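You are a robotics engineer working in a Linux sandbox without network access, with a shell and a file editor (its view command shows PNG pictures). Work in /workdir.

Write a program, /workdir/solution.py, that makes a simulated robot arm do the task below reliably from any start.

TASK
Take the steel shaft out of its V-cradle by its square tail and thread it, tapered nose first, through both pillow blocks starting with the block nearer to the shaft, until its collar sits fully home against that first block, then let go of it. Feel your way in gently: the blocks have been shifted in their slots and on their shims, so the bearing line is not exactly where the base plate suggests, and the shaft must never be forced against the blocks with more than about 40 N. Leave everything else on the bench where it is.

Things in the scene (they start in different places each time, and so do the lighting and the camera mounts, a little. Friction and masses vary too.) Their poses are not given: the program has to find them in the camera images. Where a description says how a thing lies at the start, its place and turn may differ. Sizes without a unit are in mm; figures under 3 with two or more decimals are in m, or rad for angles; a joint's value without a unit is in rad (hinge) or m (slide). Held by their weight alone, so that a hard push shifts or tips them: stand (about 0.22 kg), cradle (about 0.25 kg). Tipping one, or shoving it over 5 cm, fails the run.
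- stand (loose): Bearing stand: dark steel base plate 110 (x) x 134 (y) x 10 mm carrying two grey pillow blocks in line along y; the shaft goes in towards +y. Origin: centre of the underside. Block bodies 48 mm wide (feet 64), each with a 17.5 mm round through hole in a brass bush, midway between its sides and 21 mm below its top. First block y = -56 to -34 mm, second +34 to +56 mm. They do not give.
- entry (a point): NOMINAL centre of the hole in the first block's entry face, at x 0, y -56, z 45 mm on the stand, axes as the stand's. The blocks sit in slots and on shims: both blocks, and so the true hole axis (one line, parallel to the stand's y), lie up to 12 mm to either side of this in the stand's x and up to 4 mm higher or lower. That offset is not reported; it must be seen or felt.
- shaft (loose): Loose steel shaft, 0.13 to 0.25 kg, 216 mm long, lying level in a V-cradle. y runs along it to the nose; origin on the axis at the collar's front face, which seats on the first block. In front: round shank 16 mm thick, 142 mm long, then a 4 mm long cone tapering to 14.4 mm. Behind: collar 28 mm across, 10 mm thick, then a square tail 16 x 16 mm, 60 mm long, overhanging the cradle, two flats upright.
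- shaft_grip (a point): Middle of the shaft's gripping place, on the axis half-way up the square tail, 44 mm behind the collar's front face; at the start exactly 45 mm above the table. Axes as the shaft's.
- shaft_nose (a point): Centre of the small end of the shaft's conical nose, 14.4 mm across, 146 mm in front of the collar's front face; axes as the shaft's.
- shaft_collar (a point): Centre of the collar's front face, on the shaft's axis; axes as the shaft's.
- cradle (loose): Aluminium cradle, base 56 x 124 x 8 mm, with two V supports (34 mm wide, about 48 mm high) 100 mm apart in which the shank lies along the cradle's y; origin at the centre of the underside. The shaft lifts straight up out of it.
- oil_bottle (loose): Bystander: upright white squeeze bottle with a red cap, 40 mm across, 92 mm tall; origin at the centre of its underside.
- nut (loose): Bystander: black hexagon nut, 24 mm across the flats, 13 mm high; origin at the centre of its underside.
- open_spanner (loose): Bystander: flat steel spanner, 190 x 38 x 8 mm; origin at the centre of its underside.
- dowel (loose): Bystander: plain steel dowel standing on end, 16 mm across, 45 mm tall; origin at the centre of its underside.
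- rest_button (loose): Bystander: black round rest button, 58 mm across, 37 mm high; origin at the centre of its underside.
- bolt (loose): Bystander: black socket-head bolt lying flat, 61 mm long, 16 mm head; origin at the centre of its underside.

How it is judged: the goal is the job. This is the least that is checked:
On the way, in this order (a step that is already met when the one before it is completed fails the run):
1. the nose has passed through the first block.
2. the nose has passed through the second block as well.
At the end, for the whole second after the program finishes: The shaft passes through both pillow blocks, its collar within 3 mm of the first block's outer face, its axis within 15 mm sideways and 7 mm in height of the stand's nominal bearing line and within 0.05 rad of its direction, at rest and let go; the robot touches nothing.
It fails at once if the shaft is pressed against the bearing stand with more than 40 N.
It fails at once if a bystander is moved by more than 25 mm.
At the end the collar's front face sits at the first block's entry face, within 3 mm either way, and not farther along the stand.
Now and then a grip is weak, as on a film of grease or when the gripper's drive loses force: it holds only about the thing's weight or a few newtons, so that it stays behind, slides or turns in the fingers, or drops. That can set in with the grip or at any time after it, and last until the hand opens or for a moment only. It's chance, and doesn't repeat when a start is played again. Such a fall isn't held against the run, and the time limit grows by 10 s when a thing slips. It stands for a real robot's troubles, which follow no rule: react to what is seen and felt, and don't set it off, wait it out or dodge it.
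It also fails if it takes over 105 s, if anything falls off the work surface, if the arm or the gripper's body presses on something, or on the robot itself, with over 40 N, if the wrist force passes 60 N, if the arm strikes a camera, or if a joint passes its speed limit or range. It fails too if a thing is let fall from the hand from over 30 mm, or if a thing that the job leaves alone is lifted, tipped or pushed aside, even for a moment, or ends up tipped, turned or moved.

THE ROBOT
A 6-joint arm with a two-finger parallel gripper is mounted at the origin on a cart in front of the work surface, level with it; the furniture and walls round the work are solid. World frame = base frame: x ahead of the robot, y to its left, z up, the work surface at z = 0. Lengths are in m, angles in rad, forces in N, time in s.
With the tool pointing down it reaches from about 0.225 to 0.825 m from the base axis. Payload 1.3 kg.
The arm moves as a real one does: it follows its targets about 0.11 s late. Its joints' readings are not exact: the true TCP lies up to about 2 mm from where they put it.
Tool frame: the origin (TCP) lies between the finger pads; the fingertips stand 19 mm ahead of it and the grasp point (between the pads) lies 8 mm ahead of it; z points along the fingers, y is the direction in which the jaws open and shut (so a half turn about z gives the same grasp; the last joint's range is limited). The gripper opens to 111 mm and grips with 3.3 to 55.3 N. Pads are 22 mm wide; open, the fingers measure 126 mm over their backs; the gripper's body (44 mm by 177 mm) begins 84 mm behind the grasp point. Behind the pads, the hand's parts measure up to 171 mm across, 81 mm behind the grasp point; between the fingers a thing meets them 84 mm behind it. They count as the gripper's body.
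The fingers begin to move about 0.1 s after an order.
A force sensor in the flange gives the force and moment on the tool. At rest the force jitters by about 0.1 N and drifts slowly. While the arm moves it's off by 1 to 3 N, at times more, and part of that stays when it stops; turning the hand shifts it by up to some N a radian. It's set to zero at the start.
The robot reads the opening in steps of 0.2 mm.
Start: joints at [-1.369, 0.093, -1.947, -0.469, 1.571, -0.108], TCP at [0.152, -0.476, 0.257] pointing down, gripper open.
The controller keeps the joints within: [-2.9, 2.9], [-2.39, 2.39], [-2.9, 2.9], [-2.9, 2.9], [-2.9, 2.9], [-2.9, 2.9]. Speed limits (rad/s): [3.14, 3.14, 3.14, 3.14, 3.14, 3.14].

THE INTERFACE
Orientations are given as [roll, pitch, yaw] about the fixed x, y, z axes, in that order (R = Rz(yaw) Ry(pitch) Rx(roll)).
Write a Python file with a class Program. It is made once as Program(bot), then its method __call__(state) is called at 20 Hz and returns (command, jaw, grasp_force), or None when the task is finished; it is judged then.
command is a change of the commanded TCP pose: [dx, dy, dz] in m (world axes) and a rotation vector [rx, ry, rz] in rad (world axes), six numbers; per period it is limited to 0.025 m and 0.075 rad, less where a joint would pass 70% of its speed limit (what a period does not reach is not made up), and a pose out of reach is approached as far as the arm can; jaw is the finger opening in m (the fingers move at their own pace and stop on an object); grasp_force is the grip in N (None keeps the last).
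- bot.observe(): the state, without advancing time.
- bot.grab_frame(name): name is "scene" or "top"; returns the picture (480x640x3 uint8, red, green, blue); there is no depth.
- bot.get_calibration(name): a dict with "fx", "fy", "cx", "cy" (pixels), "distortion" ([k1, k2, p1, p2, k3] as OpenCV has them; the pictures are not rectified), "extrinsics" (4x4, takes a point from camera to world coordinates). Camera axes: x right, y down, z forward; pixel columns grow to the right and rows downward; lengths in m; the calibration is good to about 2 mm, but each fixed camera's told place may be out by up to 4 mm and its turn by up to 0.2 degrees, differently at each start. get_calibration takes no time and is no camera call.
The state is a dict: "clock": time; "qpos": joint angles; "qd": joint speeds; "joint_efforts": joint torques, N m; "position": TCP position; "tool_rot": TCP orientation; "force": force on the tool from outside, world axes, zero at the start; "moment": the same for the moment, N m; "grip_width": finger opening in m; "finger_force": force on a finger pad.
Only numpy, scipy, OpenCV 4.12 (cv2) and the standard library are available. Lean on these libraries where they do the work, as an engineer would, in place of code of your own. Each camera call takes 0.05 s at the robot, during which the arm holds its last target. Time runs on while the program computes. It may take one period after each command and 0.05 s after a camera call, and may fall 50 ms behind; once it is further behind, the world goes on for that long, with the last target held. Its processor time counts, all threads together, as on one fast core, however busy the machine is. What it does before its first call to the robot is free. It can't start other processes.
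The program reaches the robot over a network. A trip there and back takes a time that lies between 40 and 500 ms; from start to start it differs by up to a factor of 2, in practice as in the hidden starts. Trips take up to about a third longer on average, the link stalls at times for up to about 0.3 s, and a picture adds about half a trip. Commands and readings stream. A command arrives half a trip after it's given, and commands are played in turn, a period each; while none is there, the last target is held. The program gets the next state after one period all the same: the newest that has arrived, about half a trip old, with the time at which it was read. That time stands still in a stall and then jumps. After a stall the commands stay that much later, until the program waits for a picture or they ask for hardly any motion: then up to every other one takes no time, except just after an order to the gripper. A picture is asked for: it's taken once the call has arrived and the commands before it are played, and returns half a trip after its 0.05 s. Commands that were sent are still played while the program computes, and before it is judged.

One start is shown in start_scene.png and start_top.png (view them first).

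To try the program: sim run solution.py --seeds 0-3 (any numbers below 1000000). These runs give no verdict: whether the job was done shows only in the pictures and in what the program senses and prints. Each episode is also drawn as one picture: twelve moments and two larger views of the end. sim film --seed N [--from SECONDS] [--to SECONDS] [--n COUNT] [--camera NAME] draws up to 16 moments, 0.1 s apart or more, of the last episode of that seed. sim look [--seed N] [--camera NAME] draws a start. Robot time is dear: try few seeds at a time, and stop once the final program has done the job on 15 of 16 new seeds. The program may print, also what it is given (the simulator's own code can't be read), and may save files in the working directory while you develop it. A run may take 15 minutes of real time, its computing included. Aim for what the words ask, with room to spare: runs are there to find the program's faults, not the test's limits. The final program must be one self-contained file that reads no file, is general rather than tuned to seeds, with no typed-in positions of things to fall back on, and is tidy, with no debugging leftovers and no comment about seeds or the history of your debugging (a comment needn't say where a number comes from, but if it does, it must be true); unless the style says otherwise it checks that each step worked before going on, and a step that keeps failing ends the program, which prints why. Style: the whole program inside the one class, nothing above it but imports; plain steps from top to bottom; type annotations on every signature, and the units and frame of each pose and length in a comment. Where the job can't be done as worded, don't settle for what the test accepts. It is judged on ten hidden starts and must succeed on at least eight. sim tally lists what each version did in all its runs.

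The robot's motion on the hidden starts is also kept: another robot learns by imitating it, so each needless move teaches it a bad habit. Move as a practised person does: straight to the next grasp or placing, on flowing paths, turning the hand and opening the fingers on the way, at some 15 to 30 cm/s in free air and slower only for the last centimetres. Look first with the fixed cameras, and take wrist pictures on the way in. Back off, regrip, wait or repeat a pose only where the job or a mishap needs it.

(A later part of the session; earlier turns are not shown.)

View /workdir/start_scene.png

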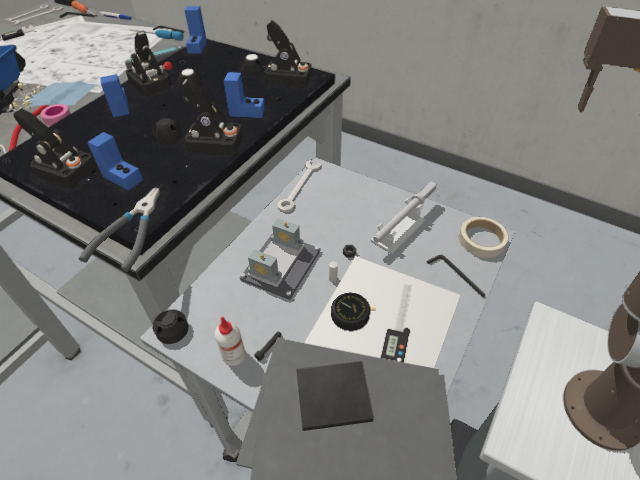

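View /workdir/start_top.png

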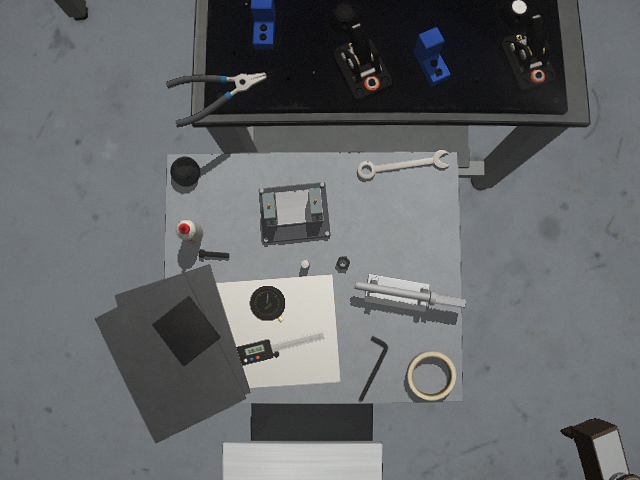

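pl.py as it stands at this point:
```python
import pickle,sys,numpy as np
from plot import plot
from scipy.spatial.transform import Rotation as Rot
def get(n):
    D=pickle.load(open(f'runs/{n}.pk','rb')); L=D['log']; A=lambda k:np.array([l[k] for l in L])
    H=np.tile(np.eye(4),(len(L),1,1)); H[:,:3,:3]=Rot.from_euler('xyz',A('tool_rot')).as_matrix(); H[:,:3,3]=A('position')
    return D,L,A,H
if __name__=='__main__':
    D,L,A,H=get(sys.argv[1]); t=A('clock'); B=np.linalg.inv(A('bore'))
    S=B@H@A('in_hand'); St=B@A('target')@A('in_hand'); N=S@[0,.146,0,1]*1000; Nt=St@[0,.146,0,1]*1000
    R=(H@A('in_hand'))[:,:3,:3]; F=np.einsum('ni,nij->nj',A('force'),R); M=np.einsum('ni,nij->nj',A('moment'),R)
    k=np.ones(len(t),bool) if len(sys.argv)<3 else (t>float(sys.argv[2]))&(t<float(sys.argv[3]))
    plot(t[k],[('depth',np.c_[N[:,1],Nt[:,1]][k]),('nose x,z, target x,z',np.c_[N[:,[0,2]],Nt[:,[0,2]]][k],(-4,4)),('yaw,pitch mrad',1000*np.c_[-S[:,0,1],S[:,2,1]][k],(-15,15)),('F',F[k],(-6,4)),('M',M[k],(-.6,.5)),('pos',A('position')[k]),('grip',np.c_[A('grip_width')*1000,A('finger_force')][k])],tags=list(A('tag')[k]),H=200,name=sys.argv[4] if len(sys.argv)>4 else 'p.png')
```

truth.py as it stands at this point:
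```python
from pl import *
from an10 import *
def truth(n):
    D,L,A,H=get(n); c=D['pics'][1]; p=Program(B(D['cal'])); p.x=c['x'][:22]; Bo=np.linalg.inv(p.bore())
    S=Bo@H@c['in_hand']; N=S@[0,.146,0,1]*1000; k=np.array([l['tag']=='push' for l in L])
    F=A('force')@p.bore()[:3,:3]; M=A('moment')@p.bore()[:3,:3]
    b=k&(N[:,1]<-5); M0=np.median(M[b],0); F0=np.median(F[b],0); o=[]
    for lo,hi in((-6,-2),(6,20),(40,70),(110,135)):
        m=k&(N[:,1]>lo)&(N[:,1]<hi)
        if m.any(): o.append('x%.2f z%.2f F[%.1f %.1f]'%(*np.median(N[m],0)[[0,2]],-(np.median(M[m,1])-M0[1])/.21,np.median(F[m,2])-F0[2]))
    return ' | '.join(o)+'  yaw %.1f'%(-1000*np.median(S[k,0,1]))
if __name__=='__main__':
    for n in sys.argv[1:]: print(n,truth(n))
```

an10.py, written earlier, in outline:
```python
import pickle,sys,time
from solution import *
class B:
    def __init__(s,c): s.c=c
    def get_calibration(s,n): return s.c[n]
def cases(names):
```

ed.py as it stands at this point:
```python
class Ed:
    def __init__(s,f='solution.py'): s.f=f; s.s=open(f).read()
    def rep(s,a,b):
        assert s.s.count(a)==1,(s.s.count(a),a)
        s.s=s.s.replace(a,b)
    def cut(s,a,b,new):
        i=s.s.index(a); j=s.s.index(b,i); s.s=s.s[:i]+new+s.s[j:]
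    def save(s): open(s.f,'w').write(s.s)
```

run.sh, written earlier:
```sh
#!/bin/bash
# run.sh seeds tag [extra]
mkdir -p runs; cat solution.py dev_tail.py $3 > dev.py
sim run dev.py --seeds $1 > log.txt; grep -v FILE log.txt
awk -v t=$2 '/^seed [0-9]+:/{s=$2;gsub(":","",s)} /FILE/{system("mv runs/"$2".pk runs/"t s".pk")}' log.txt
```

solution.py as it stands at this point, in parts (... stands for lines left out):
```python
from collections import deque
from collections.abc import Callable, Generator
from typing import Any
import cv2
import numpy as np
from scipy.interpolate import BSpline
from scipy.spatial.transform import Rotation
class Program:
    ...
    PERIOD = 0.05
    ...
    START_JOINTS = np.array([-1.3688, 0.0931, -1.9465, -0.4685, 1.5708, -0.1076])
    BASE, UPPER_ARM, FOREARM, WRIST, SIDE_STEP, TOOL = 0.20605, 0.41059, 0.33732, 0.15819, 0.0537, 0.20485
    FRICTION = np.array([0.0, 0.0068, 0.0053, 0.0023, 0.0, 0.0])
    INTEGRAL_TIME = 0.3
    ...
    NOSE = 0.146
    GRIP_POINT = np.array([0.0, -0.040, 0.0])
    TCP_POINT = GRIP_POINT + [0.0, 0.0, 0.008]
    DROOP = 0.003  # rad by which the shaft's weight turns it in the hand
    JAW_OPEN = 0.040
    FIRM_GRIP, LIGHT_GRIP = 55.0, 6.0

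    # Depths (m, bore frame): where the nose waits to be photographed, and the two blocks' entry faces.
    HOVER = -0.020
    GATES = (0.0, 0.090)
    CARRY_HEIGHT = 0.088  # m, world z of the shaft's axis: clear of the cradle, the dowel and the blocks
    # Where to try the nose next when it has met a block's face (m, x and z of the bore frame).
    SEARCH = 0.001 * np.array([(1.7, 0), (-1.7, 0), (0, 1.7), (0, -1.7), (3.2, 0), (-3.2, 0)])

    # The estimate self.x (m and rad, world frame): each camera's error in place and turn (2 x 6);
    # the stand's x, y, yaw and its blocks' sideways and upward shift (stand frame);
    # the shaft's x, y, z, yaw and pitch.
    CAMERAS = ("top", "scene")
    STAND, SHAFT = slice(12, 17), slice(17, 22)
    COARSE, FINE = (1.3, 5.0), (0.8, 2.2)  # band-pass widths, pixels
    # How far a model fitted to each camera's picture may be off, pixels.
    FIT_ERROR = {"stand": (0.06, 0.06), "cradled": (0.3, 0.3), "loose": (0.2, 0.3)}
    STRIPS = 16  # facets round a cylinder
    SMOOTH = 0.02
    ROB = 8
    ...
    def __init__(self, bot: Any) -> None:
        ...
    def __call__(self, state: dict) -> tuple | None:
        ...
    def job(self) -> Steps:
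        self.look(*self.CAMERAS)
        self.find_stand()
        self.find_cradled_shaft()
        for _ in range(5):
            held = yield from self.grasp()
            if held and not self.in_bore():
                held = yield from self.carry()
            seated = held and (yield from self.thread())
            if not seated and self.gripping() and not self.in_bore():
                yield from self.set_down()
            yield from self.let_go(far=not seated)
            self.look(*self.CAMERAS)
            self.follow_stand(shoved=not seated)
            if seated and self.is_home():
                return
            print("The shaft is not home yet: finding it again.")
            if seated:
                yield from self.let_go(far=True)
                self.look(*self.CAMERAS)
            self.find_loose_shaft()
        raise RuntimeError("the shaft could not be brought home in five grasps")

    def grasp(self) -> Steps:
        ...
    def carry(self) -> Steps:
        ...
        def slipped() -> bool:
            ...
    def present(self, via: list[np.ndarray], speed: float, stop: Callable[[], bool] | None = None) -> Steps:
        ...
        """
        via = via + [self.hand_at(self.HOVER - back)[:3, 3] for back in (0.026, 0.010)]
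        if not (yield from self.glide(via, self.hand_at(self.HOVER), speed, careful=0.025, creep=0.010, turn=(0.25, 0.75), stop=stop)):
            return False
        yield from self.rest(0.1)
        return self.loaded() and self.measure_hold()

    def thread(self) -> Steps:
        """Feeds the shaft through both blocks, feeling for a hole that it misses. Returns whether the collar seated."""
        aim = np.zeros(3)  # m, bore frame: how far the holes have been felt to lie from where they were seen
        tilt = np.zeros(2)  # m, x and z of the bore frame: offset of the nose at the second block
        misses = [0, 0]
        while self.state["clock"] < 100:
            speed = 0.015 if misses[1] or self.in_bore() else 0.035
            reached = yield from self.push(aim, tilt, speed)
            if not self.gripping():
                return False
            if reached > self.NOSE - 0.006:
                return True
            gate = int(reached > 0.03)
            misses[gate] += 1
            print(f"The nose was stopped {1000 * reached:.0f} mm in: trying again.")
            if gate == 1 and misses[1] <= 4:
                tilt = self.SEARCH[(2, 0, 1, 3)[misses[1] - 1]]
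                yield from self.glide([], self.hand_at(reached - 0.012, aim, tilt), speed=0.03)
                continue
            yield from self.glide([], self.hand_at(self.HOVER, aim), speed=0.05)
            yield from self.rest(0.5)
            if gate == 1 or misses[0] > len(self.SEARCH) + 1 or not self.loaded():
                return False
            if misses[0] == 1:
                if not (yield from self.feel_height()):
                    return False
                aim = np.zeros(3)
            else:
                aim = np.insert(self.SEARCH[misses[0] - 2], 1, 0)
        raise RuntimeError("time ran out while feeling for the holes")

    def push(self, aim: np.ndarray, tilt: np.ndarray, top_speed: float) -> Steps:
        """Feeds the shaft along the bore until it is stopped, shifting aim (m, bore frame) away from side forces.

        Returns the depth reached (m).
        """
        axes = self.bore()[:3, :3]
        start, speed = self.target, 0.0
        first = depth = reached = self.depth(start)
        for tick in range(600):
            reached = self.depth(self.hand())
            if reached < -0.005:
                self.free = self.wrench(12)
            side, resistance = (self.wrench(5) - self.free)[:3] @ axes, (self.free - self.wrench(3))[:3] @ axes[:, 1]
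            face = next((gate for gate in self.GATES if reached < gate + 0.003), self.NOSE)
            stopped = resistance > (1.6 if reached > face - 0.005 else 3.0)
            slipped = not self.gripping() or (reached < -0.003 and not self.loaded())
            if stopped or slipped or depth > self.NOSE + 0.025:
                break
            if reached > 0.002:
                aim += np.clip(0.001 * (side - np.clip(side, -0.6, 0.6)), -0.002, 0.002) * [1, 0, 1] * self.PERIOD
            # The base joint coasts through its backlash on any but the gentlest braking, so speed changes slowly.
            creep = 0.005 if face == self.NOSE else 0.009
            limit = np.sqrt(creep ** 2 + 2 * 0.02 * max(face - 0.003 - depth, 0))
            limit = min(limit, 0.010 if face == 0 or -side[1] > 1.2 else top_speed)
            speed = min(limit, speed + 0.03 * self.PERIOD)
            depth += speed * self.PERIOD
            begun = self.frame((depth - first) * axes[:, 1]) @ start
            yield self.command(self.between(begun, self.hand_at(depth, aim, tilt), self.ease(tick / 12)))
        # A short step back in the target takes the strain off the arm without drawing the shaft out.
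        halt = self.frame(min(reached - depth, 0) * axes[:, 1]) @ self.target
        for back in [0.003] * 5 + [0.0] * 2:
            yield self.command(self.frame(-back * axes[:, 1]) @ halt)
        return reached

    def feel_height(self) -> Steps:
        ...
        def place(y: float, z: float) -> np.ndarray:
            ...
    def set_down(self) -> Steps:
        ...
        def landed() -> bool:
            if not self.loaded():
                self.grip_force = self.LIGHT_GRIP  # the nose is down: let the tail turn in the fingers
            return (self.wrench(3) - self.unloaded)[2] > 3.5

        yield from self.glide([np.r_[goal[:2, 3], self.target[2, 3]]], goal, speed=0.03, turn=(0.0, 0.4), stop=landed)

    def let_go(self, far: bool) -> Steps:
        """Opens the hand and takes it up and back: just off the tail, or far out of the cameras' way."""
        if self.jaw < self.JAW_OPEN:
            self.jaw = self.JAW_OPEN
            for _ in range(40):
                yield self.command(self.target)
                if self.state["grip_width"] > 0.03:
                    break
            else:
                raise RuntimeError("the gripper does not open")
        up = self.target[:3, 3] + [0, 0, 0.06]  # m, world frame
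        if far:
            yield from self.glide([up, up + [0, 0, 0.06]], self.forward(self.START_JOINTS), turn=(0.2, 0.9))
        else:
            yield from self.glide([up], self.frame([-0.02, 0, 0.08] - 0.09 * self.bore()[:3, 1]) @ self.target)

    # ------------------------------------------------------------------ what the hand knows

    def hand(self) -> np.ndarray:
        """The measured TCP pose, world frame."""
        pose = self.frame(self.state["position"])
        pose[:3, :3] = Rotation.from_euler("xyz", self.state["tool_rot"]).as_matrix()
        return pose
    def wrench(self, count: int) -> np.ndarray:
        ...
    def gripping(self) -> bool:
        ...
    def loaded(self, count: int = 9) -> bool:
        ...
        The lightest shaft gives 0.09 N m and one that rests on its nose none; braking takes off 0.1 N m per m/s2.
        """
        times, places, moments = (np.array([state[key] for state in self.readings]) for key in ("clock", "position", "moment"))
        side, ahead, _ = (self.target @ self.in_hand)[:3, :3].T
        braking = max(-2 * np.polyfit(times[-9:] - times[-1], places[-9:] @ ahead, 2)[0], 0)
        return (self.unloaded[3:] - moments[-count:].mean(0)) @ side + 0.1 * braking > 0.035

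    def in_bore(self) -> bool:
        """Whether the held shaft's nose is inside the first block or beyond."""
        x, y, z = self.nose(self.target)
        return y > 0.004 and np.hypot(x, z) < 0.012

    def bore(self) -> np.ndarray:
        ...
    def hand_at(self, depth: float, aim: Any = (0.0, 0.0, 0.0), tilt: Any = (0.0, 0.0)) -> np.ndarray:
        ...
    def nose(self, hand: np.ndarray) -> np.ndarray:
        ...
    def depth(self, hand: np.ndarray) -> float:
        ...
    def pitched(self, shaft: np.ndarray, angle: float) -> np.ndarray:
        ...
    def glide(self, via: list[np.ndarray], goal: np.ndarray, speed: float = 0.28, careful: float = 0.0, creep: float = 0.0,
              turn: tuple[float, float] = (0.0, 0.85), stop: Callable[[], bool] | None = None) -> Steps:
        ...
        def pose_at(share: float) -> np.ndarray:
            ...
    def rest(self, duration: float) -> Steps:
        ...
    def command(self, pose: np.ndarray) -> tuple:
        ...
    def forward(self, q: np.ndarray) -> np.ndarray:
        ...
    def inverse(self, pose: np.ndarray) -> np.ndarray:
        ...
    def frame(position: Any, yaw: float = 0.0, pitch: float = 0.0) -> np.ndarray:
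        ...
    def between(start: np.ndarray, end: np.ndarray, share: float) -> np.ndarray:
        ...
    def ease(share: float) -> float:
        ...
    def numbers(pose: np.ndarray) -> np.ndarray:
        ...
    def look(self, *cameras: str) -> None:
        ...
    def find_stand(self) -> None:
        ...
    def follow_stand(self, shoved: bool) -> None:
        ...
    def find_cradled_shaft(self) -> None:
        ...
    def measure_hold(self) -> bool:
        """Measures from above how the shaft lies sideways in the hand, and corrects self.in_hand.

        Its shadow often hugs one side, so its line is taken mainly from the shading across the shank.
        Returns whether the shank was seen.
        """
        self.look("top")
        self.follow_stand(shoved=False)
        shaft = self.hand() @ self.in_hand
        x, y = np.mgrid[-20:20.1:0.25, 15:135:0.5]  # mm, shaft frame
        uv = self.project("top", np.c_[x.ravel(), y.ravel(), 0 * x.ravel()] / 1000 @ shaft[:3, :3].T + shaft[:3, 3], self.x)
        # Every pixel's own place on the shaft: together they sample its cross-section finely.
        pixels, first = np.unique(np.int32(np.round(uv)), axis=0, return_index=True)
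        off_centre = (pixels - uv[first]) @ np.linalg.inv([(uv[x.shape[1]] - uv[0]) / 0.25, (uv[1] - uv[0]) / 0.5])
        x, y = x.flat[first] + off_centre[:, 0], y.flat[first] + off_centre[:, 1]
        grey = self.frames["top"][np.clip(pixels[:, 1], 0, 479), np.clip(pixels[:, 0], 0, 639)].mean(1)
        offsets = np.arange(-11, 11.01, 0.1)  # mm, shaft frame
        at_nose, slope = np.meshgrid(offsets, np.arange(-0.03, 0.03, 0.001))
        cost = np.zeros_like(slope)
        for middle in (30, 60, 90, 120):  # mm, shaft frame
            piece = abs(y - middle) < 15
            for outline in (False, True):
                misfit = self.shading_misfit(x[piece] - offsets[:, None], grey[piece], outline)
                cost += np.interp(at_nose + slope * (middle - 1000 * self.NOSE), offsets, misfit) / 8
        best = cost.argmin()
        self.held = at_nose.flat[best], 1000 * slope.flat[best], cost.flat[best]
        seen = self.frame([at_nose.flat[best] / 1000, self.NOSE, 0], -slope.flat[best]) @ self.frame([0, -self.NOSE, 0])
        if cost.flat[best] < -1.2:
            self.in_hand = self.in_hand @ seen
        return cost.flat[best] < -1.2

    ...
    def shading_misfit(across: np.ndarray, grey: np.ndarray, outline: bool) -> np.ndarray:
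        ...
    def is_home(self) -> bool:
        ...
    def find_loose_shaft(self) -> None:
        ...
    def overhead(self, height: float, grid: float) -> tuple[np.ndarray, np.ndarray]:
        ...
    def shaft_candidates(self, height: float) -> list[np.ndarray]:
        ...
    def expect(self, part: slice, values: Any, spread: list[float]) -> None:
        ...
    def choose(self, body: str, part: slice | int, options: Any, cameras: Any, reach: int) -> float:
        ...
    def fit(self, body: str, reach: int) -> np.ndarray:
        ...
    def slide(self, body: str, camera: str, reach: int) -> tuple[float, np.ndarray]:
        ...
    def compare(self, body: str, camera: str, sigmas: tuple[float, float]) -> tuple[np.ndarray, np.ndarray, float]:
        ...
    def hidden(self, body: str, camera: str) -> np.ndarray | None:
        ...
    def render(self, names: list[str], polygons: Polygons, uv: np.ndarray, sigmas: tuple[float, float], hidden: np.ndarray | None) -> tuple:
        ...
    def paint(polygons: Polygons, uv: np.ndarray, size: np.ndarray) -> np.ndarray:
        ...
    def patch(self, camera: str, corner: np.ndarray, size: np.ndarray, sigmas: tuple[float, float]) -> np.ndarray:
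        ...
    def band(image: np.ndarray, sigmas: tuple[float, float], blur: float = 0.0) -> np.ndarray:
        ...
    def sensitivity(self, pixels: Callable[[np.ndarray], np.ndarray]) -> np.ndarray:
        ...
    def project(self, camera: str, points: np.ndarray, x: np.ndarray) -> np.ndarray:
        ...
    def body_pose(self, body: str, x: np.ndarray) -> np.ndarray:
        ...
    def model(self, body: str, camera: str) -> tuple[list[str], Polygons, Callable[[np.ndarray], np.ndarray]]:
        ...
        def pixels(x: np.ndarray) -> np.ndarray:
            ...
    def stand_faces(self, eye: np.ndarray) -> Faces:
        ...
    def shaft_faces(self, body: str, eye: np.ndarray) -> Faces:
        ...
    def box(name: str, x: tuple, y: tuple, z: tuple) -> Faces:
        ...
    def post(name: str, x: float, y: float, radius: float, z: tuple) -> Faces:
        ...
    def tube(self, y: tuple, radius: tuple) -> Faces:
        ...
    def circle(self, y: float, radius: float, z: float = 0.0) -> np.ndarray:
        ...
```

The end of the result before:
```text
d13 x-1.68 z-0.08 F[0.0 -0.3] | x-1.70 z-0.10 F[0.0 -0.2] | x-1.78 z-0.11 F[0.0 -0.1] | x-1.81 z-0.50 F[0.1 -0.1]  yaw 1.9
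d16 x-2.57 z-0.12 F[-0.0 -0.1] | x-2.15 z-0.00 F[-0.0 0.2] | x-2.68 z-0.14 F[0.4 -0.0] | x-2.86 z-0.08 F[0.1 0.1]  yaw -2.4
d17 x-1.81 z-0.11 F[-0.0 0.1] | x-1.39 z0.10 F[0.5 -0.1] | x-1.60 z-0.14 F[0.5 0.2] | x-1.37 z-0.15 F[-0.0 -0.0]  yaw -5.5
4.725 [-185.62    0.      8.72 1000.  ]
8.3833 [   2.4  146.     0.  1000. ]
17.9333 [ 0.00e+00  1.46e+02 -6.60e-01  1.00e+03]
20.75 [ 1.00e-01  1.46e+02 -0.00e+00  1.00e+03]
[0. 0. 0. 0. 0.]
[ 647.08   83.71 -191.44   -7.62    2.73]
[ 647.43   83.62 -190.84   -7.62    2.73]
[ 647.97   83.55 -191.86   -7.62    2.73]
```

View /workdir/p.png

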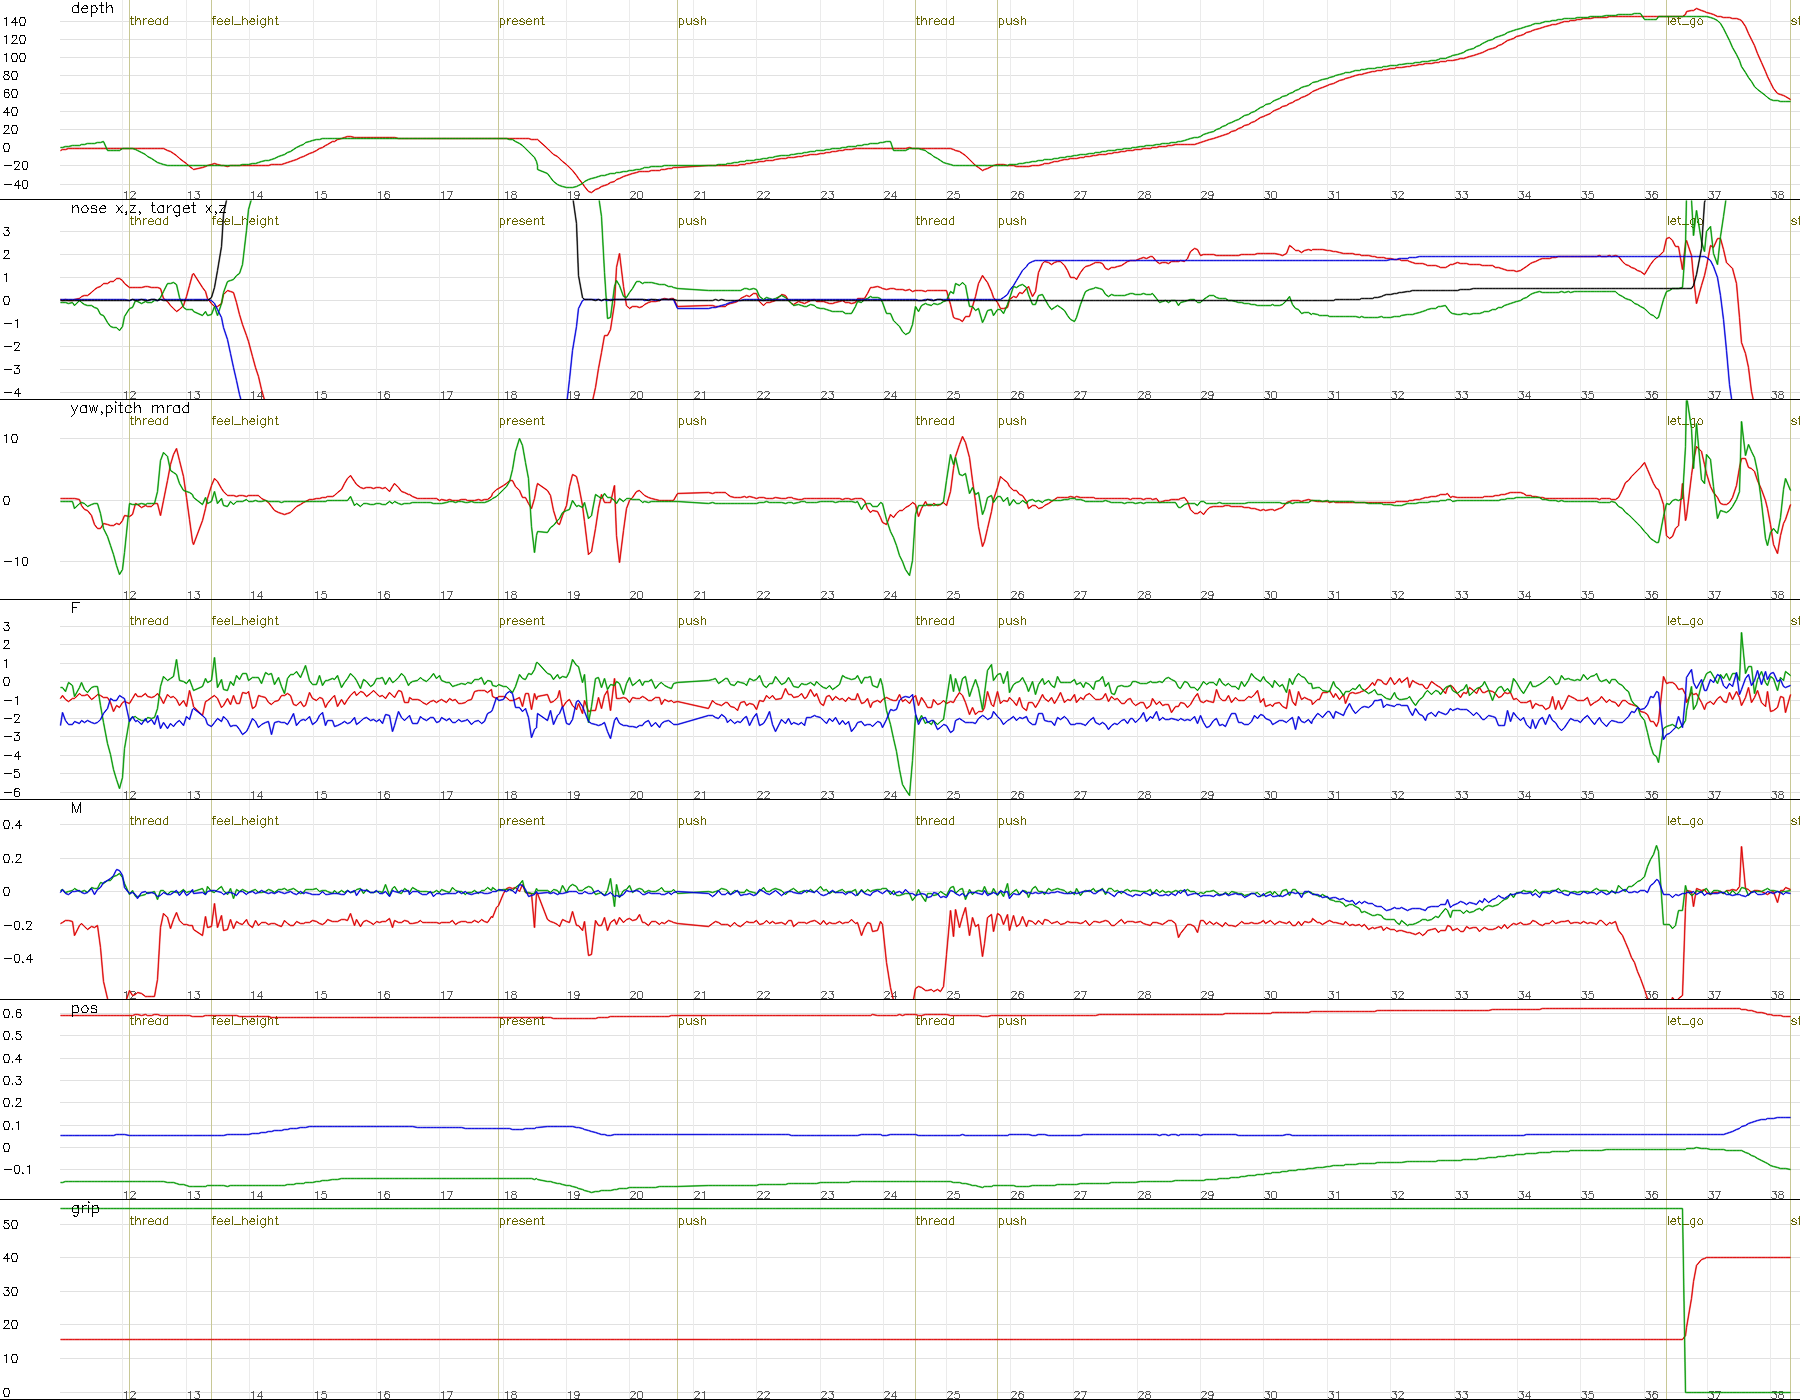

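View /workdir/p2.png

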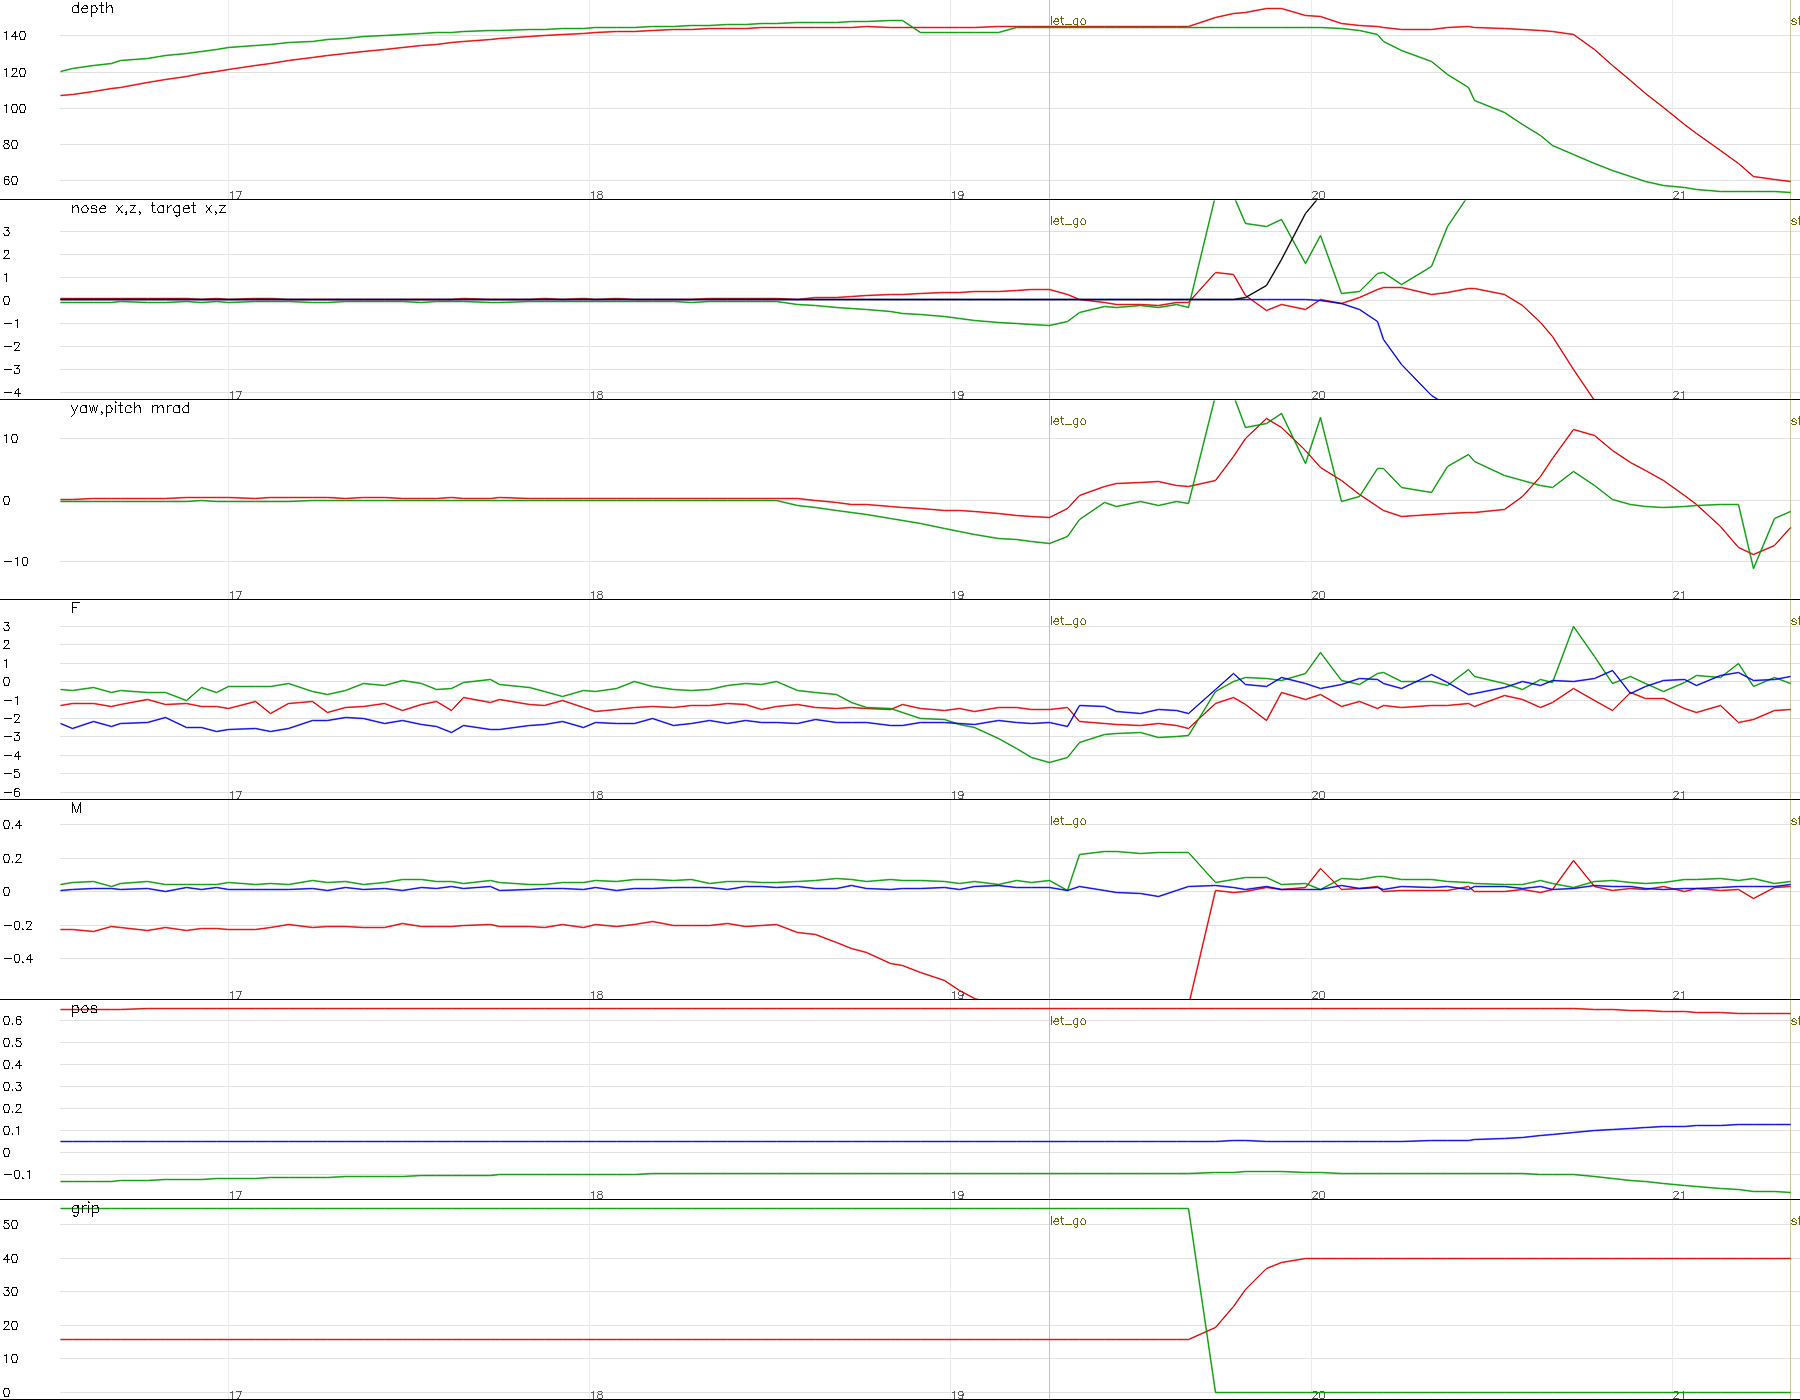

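```bash
cd /workdir && export OMP_NUM_THREADS=1 OPENBLAS_NUM_THREADS=1 && cat > an22.py <<'E'
from pl import *
np.set_printoptions(precision=3,suppress=True,linewidth=200)
for n in sys.argv[1:]:
    D,L,A,H=get(n); t=A('clock'); Bo=A('bore'); S=np.linalg.inv(Bo)@H@A('in_hand'); N=S@[0,.146,0,1]*1000
    F=np.einsum('ni,nij->nj',A('force'),Bo[:,:3,:3]); M=np.einsum('ni,nij->nj',A('moment'),Bo[:,:3,:3])
    last=-9
    for i in range(30,len(t)):
        if abs(N[i,1])<4 and abs(N[i,2])<6 and t[i]>last+3 and np.median(M[i-25:i-8,0])-M[i,0]>.3:
            last=t[i]; F0=np.median(F[i-25:i-8],0); M0=np.median(M[i-25:i-8],0)
            w=[j for j in range(i,min(i+22,len(t))) if M0[0]-M[j,0]>.3]
            f=F[w]-F0; m=M[w]-M0
            xc=(m[:,2]-.186/.213*m[:,1])/f[:,1]*1000
            print(n,'t %.1f nose'%t[i],N[i,:3],'F',f.mean(0),'M',m.mean(0),'xc %.1f'%((m[:,2]-.186/.213*m[:,1]).mean()/f[:,1].mean()*1000),'zc %.1f'%(((.186*f[:,2]-m[:,0]).mean()/f[:,1].mean()+.213)*1000),xc.round(0))
    k=np.where(A('tag')=='push')[0]
    if len(k): j=k[(N[k,1]>10)&(N[k,1]<30)]; print('   in at',np.median(N[j],0)[:3] if len(j) else None)
E
python3 an22.py c0 c3 c11 d11; python3 truth.py c3
```

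```text
c0 t 13.3 nose [0.663 0.081 0.561] F [-0.46  -4.28   1.038] M [-0.613  0.059  0.033] xc 4.3 zc 24.7 [10.  7.  3.  5.  5.  5.  1. 10.  2.  1.  1.  6.]
   in at None
c3 t 20.1 nose [ 0.1    1.254 -0.329] F [-0.285 -3.479  0.285] M [-0.637  0.028  0.004] xc 5.8 zc 14.7 [ 8. 12.  5.  3.  7. 18. -9.  4.  2.  9.  8.  7.]
c3 t 31.4 nose [ 0.129 -0.602 -0.507] F [-0.281 -3.249  0.279] M [-0.605  0.058  0.033] xc 5.6 zc 10.7 [10.  2.  4.  4.  5.  9. 25. -1. -2.  2.  4.  2.]
c3 t 35.8 nose [ 1.888 -0.633 -0.418] F [-0.277 -2.739  0.692] M [-0.447  0.053  0.038] xc 3.1 zc 2.9 [ 9. 10.  5.  4.  5. -9.  5. -3.  8. -1.]
   in at [-1.708 19.507 -0.167]
c11 t 11.5 nose [ 0.658 -0.486 -0.523] F [ 0.028 -3.85   0.736] M [-0.613  0.007  0.018] xc -3.1 zc 18.3 [  1.   1.  -5.  -0.  -1.  -2.  -4. -11. -13.]
   in at None
d11 t 11.7 nose [ 0.714 -0.504 -0.695] F [-0.075 -2.822  0.636] M [-0.544  0.02   0.032] xc -5.3 zc -21.7 [ -8.  -5.  -6.  -5.  -9.  -5.  -5.   3.  -6.   3.  -9.   4. -12. -12.  -2.  -6.   0. -16.]
d11 t 24.1 nose [ 0.487 -0.521 -0.606] F [-0.136 -3.095  0.47 ] M [-0.532 -0.021 -0.007] xc -3.6 zc 13.0 [-11.   4.  -8.  -6.  -3.  -6.  -2. -10.  -5.   9.  -9. -20.   7.   4. -12.  -5.  13.   4.]
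   in at [ 1.953 18.582 -0.038]
c3 x0.97 z0.82 F[-0.0 0.1] | x-1.34 z0.71 F[-0.3 0.3] | x-1.29 z0.72 F[-0.5 0.1] | x-1.45 z0.79 F[-0.0 0.2]  yaw -5.2
```

```bash
cd /workdir && export OMP_NUM_THREADS=1 OPENBLAS_NUM_THREADS=1 && cat an13.py; cat > an23.py <<'E'
from pl import *
from an10 import B,Program
import cv2
np.set_printoptions(precision=2,suppress=True,linewidth=200)
known={'c8':-.06,'c9':1.14,'c10':.61,'c12':1.01,'c14':-.64}
for n in ['c1','c2','c3','c4','c5','c6','c7','c8','c9','c10','c12','c14','c15','d11','d13','d16','d17']:
    D,L,A,H=get(n); c=D['pics'][1]; p=Program(B(D['cal']))
    p.frames,p.state,p.in_hand,p.x,p.cov=c['frames'],c['state'],c['in_hand'].copy(),c['x'][:22].copy(),c['cov'][:22,:22].copy(); p.look=lambda *a:None
    p.measure_hold()
    S=np.linalg.inv(p.bore())@H@p.in_hand; N=S@[0,.146,0,1]*1000; k=np.isin(A('tag'),['push','start'])
    M=A('moment')@p.bore()[:3,:3]; F=A('force')@p.bore()[:3,:3]; b=k&(N[:,1]<-5)&(N[:,1]>-21)&(abs(N[:,2])<3); M0=np.median(M[b],0); o=[]
    for lo,hi in((6,12),(12,30),(30,60)):
        m=k&(N[:,1]>lo)&(N[:,1]<hi)
        if m.any(): o.append('x%.2f f%.2f'%(np.median(N[m,0]),-(np.median(M[m,1])-M0[1])/.21))
    # side light
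    T=p.hand()@p.in_hand; X,Y=np.meshgrid(np.arange(-12,12.1,2),np.arange(20,130,1.))
    uv=p.project('top',(np.dstack([X/1000,Y/1000,0*X,1+0*X])@T.T)[...,:3],p.x)
    g=cv2.remap(p.frames['top'],np.float32(uv),None,cv2.INTER_LINEAR).mean(2).mean(0)
    print(n,np.array(p.held),known.get(n,''),o,g.round(0).astype(int),'pos',T[:2,3].round(2))
E
python3 an23.py
```

```text
from an10 import *
for n,k,p in cases(['c%d'%i for i in range(8)]):
    t=time.process_time(); r=p.measure_hold(); print(n,k,r,np.array(p.held),'%.2f'%(time.process_time()-t))
from vis3 import show
dbg=[]
for n in ['c0','c2','c3','c6']:
    D=pickle.load(open(f'runs/{n}.pk','rb')); p=Program(B(D['cal'])); c=D['pics'][1]; p.x,p.cov=c['x'][:22].copy(),c['cov'][:22,:22].copy(); p.frames=D['pics'][-1]['frames']; p.dbg=[]
    t=time.process_time(); x=p.x.copy(); p.follow_stand(True); print('stand',(p.x-x)[12:17]*1000); p.find_loose_shaft(); dbg+=p.dbg
    print(n,p.raw*1000,p.x[17:]*1000,p.fits,(np.linalg.solve(p.bore(),np.r_[p.x[17:20],1]))*1000,time.process_time()-t)
show(dbg,'m.png',3)
c1 [ 2.3  -7.   -2.76]  ['x2.38 f0.01', 'x2.29 f0.01', 'x2.38 f-0.27'] [ 75  72  89 121 144 163 171 163 148 133 137 147 144] pos [ 0.7  -0.13]
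c2 [ 1.7  -7.   -4.03]  ['x0.33 f-0.40', 'x0.48 f-0.72', 'x0.59 f-1.13'] [ 98  77  93 137 167 187 196 187 169 142 136 158 159] pos [ 0.63 -0.18]
c3 [ 2.3  -8.   -3.41]  ['x0.97 f-0.22', 'x1.02 f-0.32', 'x1.05 f-0.47'] [107  63  86 132 156 181 209 186 155 136 133 154 156] pos [ 0.65 -0.14]
c4 [-0.9  4.  -4.1]  ['x-1.55 f0.16', 'x-1.87 f0.69', 'x-2.18 f0.91'] [114 109 102 144 179 209 228 208 182 153 142 173 188] pos [ 0.61 -0.21]
c5 [  1.9 -10.   -3.1]  ['x1.28 f-0.32', 'x1.41 f-0.70', 'x1.48 f-1.18'] [147 101  83 130 161 195 220 197 163 138 139 168 168] pos [ 0.6  -0.22]
c6 [  3.   -15.    -3.47]  ['x1.95 f0.00', 'x1.97 f-0.01', 'x2.00 f-0.01'] [ 94  93 106 139 166 186 198 187 166 144 143 156 155] pos [ 0.65 -0.21]
c7 [ 1.4  -6.   -3.86]  ['x0.27 f0.05', 'x-0.02 f0.59', 'x-0.27 f0.96'] [111  61  64 110 136 158 175 157 135 113 121 149 148] pos [ 0.58 -0.16]
c8 [ 2.4  -4.   -3.39] -0.06 ['x-0.14 f-0.02', 'x-0.70 f0.26'] [ 76  77 106 161 198 224 234 225 200 170 158 177 178] pos [ 0.69 -0.15]
c9 [ 2.3  -8.   -2.36] 1.14 ['x0.98 f-0.02', 'x0.21 f0.61'] [155 129 103 142 173 203 218 199 178 159 160 170 169] pos [ 0.66 -0.18]
c10 [ 1.7  -2.   -2.97] 0.61 ['x0.52 f-0.03'] [148 119 102 137 158 180 202 182 160 141 132 151 151] pos [ 0.59 -0.15]
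c12 [ 2.3   0.   -4.22] 1.01 ['x0.77 f0.02', 'x1.13 f0.01'] [ 95  87  99 148 182 216 236 217 185 156 150 170 170] pos [ 0.58 -0.12]
c14 [ -0.   -14.    -2.11] -0.64 ['x-0.76 f-0.02', 'x-1.77 f0.70'] [122 119 112 122 144 168 187 166 143 125  94  79  84] pos [ 0.65 -0.22]
Traceback (most recent call last):
  File "/workdir/an23.py", line 7, in <module>
    D,L,A,H=get(n); c=D['pics'][1]; p=Program(B(D['cal']))
                      ~~~~~~~~~^^^
IndexError: list index out of range
```

```bash
cd /workdir && python3 - <<'E'
from ed import Ed
e=Ed()
e.cut('    # Where to try the nose next','    # The estimate self.x','''    STEP = 0.0016  # m: how far a nose that has met a block's face is moved for the next try

''')
e.cut('    def thread(self)','    def push(','''    def thread(self) -> Steps:
        """Feeds the shaft through both blocks, feeling for a hole that it misses. Returns whether the collar seated."""
        aim = np.zeros(3)  # m, bore frame: how far the holes have been felt to lie from where they were seen
        tilt = np.zeros(2)  # m, x and z of the bore frame: offset of the nose at the second block
        heights = [0.0, self.STEP, -self.STEP]  # m, bore frame: still to try at the first block
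        tilts = list(self.STEP * np.array([(0, 1), (1, 0), (-1, 0), (0, -1)]))  # still to try at the second
        side_steps, speed = 0, 0.015 if self.in_bore() else 0.035
        while True:
            reached = yield from self.push(aim, tilt, speed)
            if not self.gripping() or reached > self.NOSE - 0.006:
                return self.gripping()
            print(f"The nose was stopped at a depth of {1000 * reached:.1f} mm.")
            if reached > 0.03:
                if not tilts:
                    return False
                tilt, speed = tilts.pop(0), 0.015
                yield from self.glide([], self.hand_at(reached - 0.012, aim, tilt), speed=0.03)
                continue
            yield from self.rest(0.5)
            side = self.side_of_hole()
            yield from self.glide([], self.hand_at(self.HOVER, aim), speed=0.05)
            yield from self.rest(0.5)
            if not self.loaded():
                return False
            if side and side_steps < 2:
                aim[0] += side * self.STEP
                side_steps += 1
            elif not heights or (len(heights) == 3 and not (yield from self.feel_height())):
                return False
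            else:
                aim, side_steps = np.array([0, 0, heights.pop(0)]), 0

''')
e.cut('        # A short step back in the target','        return reached\n','''        yield self.command(self.frame(min(reached - depth, 0) * axes[:, 1]) @ self.target)
''')
e.rep('''    def in_bore(self)''','''    def side_of_hole(self) -> int:
        """The side of the hole (sign of x, bore frame; 0 if unclear) from a nose that is pressed against its rim.

        The moment about z, less the share of side forces that the moment about y reveals, tells where the nose touches.
        """
        wrench = np.mean([np.r_[state["force"], state["moment"]] for state in self.readings][-9:], axis=0) - self.free
        force, moment = wrench.reshape(2, 3) @ self.bore()[:3, :3]
        lever = (self.NOSE - self.GRIP_POINT[1]) / (self.TOOL + 0.008)
        touch = (moment[2] - lever * moment[1]) / min(force[1], -2.0)  # m, x of the shaft frame
        return -int(np.sign(touch)) if abs(touch) > 0.002 else 0

    def in_bore(self)''')
e.cut('    def let_go(','    # ------------------------------------------------------------------ what the hand','''    def let_go(self, seated: bool) -> Steps:
        """Opens the hand and takes it up and back: just off a seated shaft's tail, or else far out of the cameras' way."""
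        back = -self.bore()[:3, 1]
        # Opening frees the strain with which the arm leans on the collar; drawing back at that moment keeps the hand still.
        start, eased = self.target, self.frame(0.012 * seated * back) @ self.target
        self.jaw = self.JAW_OPEN
        for tick in range(40):
            if self.state["grip_width"] > 0.03:
                break
            yield self.command(start if tick < 2 else eased)
        else:
            raise RuntimeError("the gripper does not open")
        up = self.target[:3, 3] + [0, 0, 0.06]  # m, world frame
        if seated:
            yield from self.glide([up], self.frame([-0.02, 0, 0.08] + 0.08 * back) @ self.target)
        else:
            yield from self.glide([up, up + [0, 0, 0.06]], self.forward(self.START_JOINTS), turn=(0.2, 0.9))

''')
e.rep('self.let_go(far=not seated)','self.let_go(seated)')
e.rep('self.let_go(far=True)','self.let_go(seated=False)')
e.rep('''        seen = self.frame([at_nose.flat[best] / 1000, self.NOSE, 0]''','''        lean = 0.0005 * shaft[0, 0]  # m, shaft frame: the ridge leans towards the lamps, which are mostly beyond the bench
        seen = self.frame([at_nose.flat[best] / 1000 - lean, self.NOSE, 0]''')
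e.save()
E
cat > dev_fault.py <<'E'
def _soh(s):
    r=_Base.side_of_hole(s); print('   side',r); return r
Program.side_of_hole=_soh
_call=Program.__call__
# development only: a commanded weak grip at chosen moments, one plan per run in turn
import os as _os
def _call2(s,st):
    if not hasattr(s,'plan'):
        k='%.4f'%s.calibration['top']['extrinsics'][0,3]
        s.plan=eval(open('/workdir/plan.txt').read()); s.weak=None; s.t_on=None; print('PLAN',s.plan)
    r=_call(s,st)
    if r is None: return r
    when,force,dur=s.plan
    if s.weak is None and s.jaw==0 and eval(when): s.weak=True; s.t_on=s.n=0; print('%.1f WEAK'%st['clock'])
    if s.weak:
        s.n+=1
        if s.jaw>0 or s.n>dur: s.weak=False
        elif force==0: return r[0],0.022,3.3
        else: return r[0],r[1],force
    return r
Program.__call__=_call2
E
echo '("True",3.3,9999)' > plan.txt; ./run.sh 18 f dev_fault.py
echo '("s.tag==\"present\" and np.linalg.norm((s.target-s.picked_at)[:2,3])>.06",3.3,9999)' > plan.txt; ./run.sh 19 f dev_fault.py
```

```text
seed 18: ran (14.46 s, 1.9 s of it while the program computed)
  peaks (forces smoothed over 0.04 s; joint_speed as a share of its limit): {'wrist_N': 3.17, 'joint_speed': 0.44}
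  printed:
    PLAN ('True', 3.3, 9999)
    4.2 WEAK
    4.8 grasp -> True
    5.8 present -> False
    5.8 carry -> False
    8.3 set_down -> None
    11.6 let_go -> None
    The shaft is not home yet: finding it again.
    Stopped: the shaft was not found again
seed 18 drawn, picture: /workdir/pics/film_38_18.png
1 run
seed 19: ran (34.83 s, 3.34 s of it while the program computed)
  peaks (forces smoothed over 0.04 s; joint_speed as a share of its limit): {'wrist_N': 6.12, 'joint_speed': 0.39}
  printed:
    PLAN ('s.tag=="present" and np.linalg.norm((s.target-s.picked_at)[:2,3])>.06', 3.3, 9999)
    4.9 grasp -> True
    6.0 WEAK
    6.8 present -> False
    6.8 carry -> False
    8.0 set_down -> None
    11.7 let_go -> None
    The shaft is not home yet: finding it again.
       loose [ 576.3  -193.99   25.   -361.39 -124.44] [ 576.44 -193.6    25.   -362.17 -124.48] [0.75 0.65]
    18.5 grasp -> True
       held [ 1.1  -8.   -3.32] True
    20.9 present -> True
    20.9 carry -> True
    30.9 push -> 144.88
    30.9 thread -> True
    32.9 let_go -> None
       home True [0.79 0.75 0.69 0.64 0.6  0.57 0.54 0.51]
seed 19 drawn, picture: /workdir/pics/film_39_19.png
1 run
```

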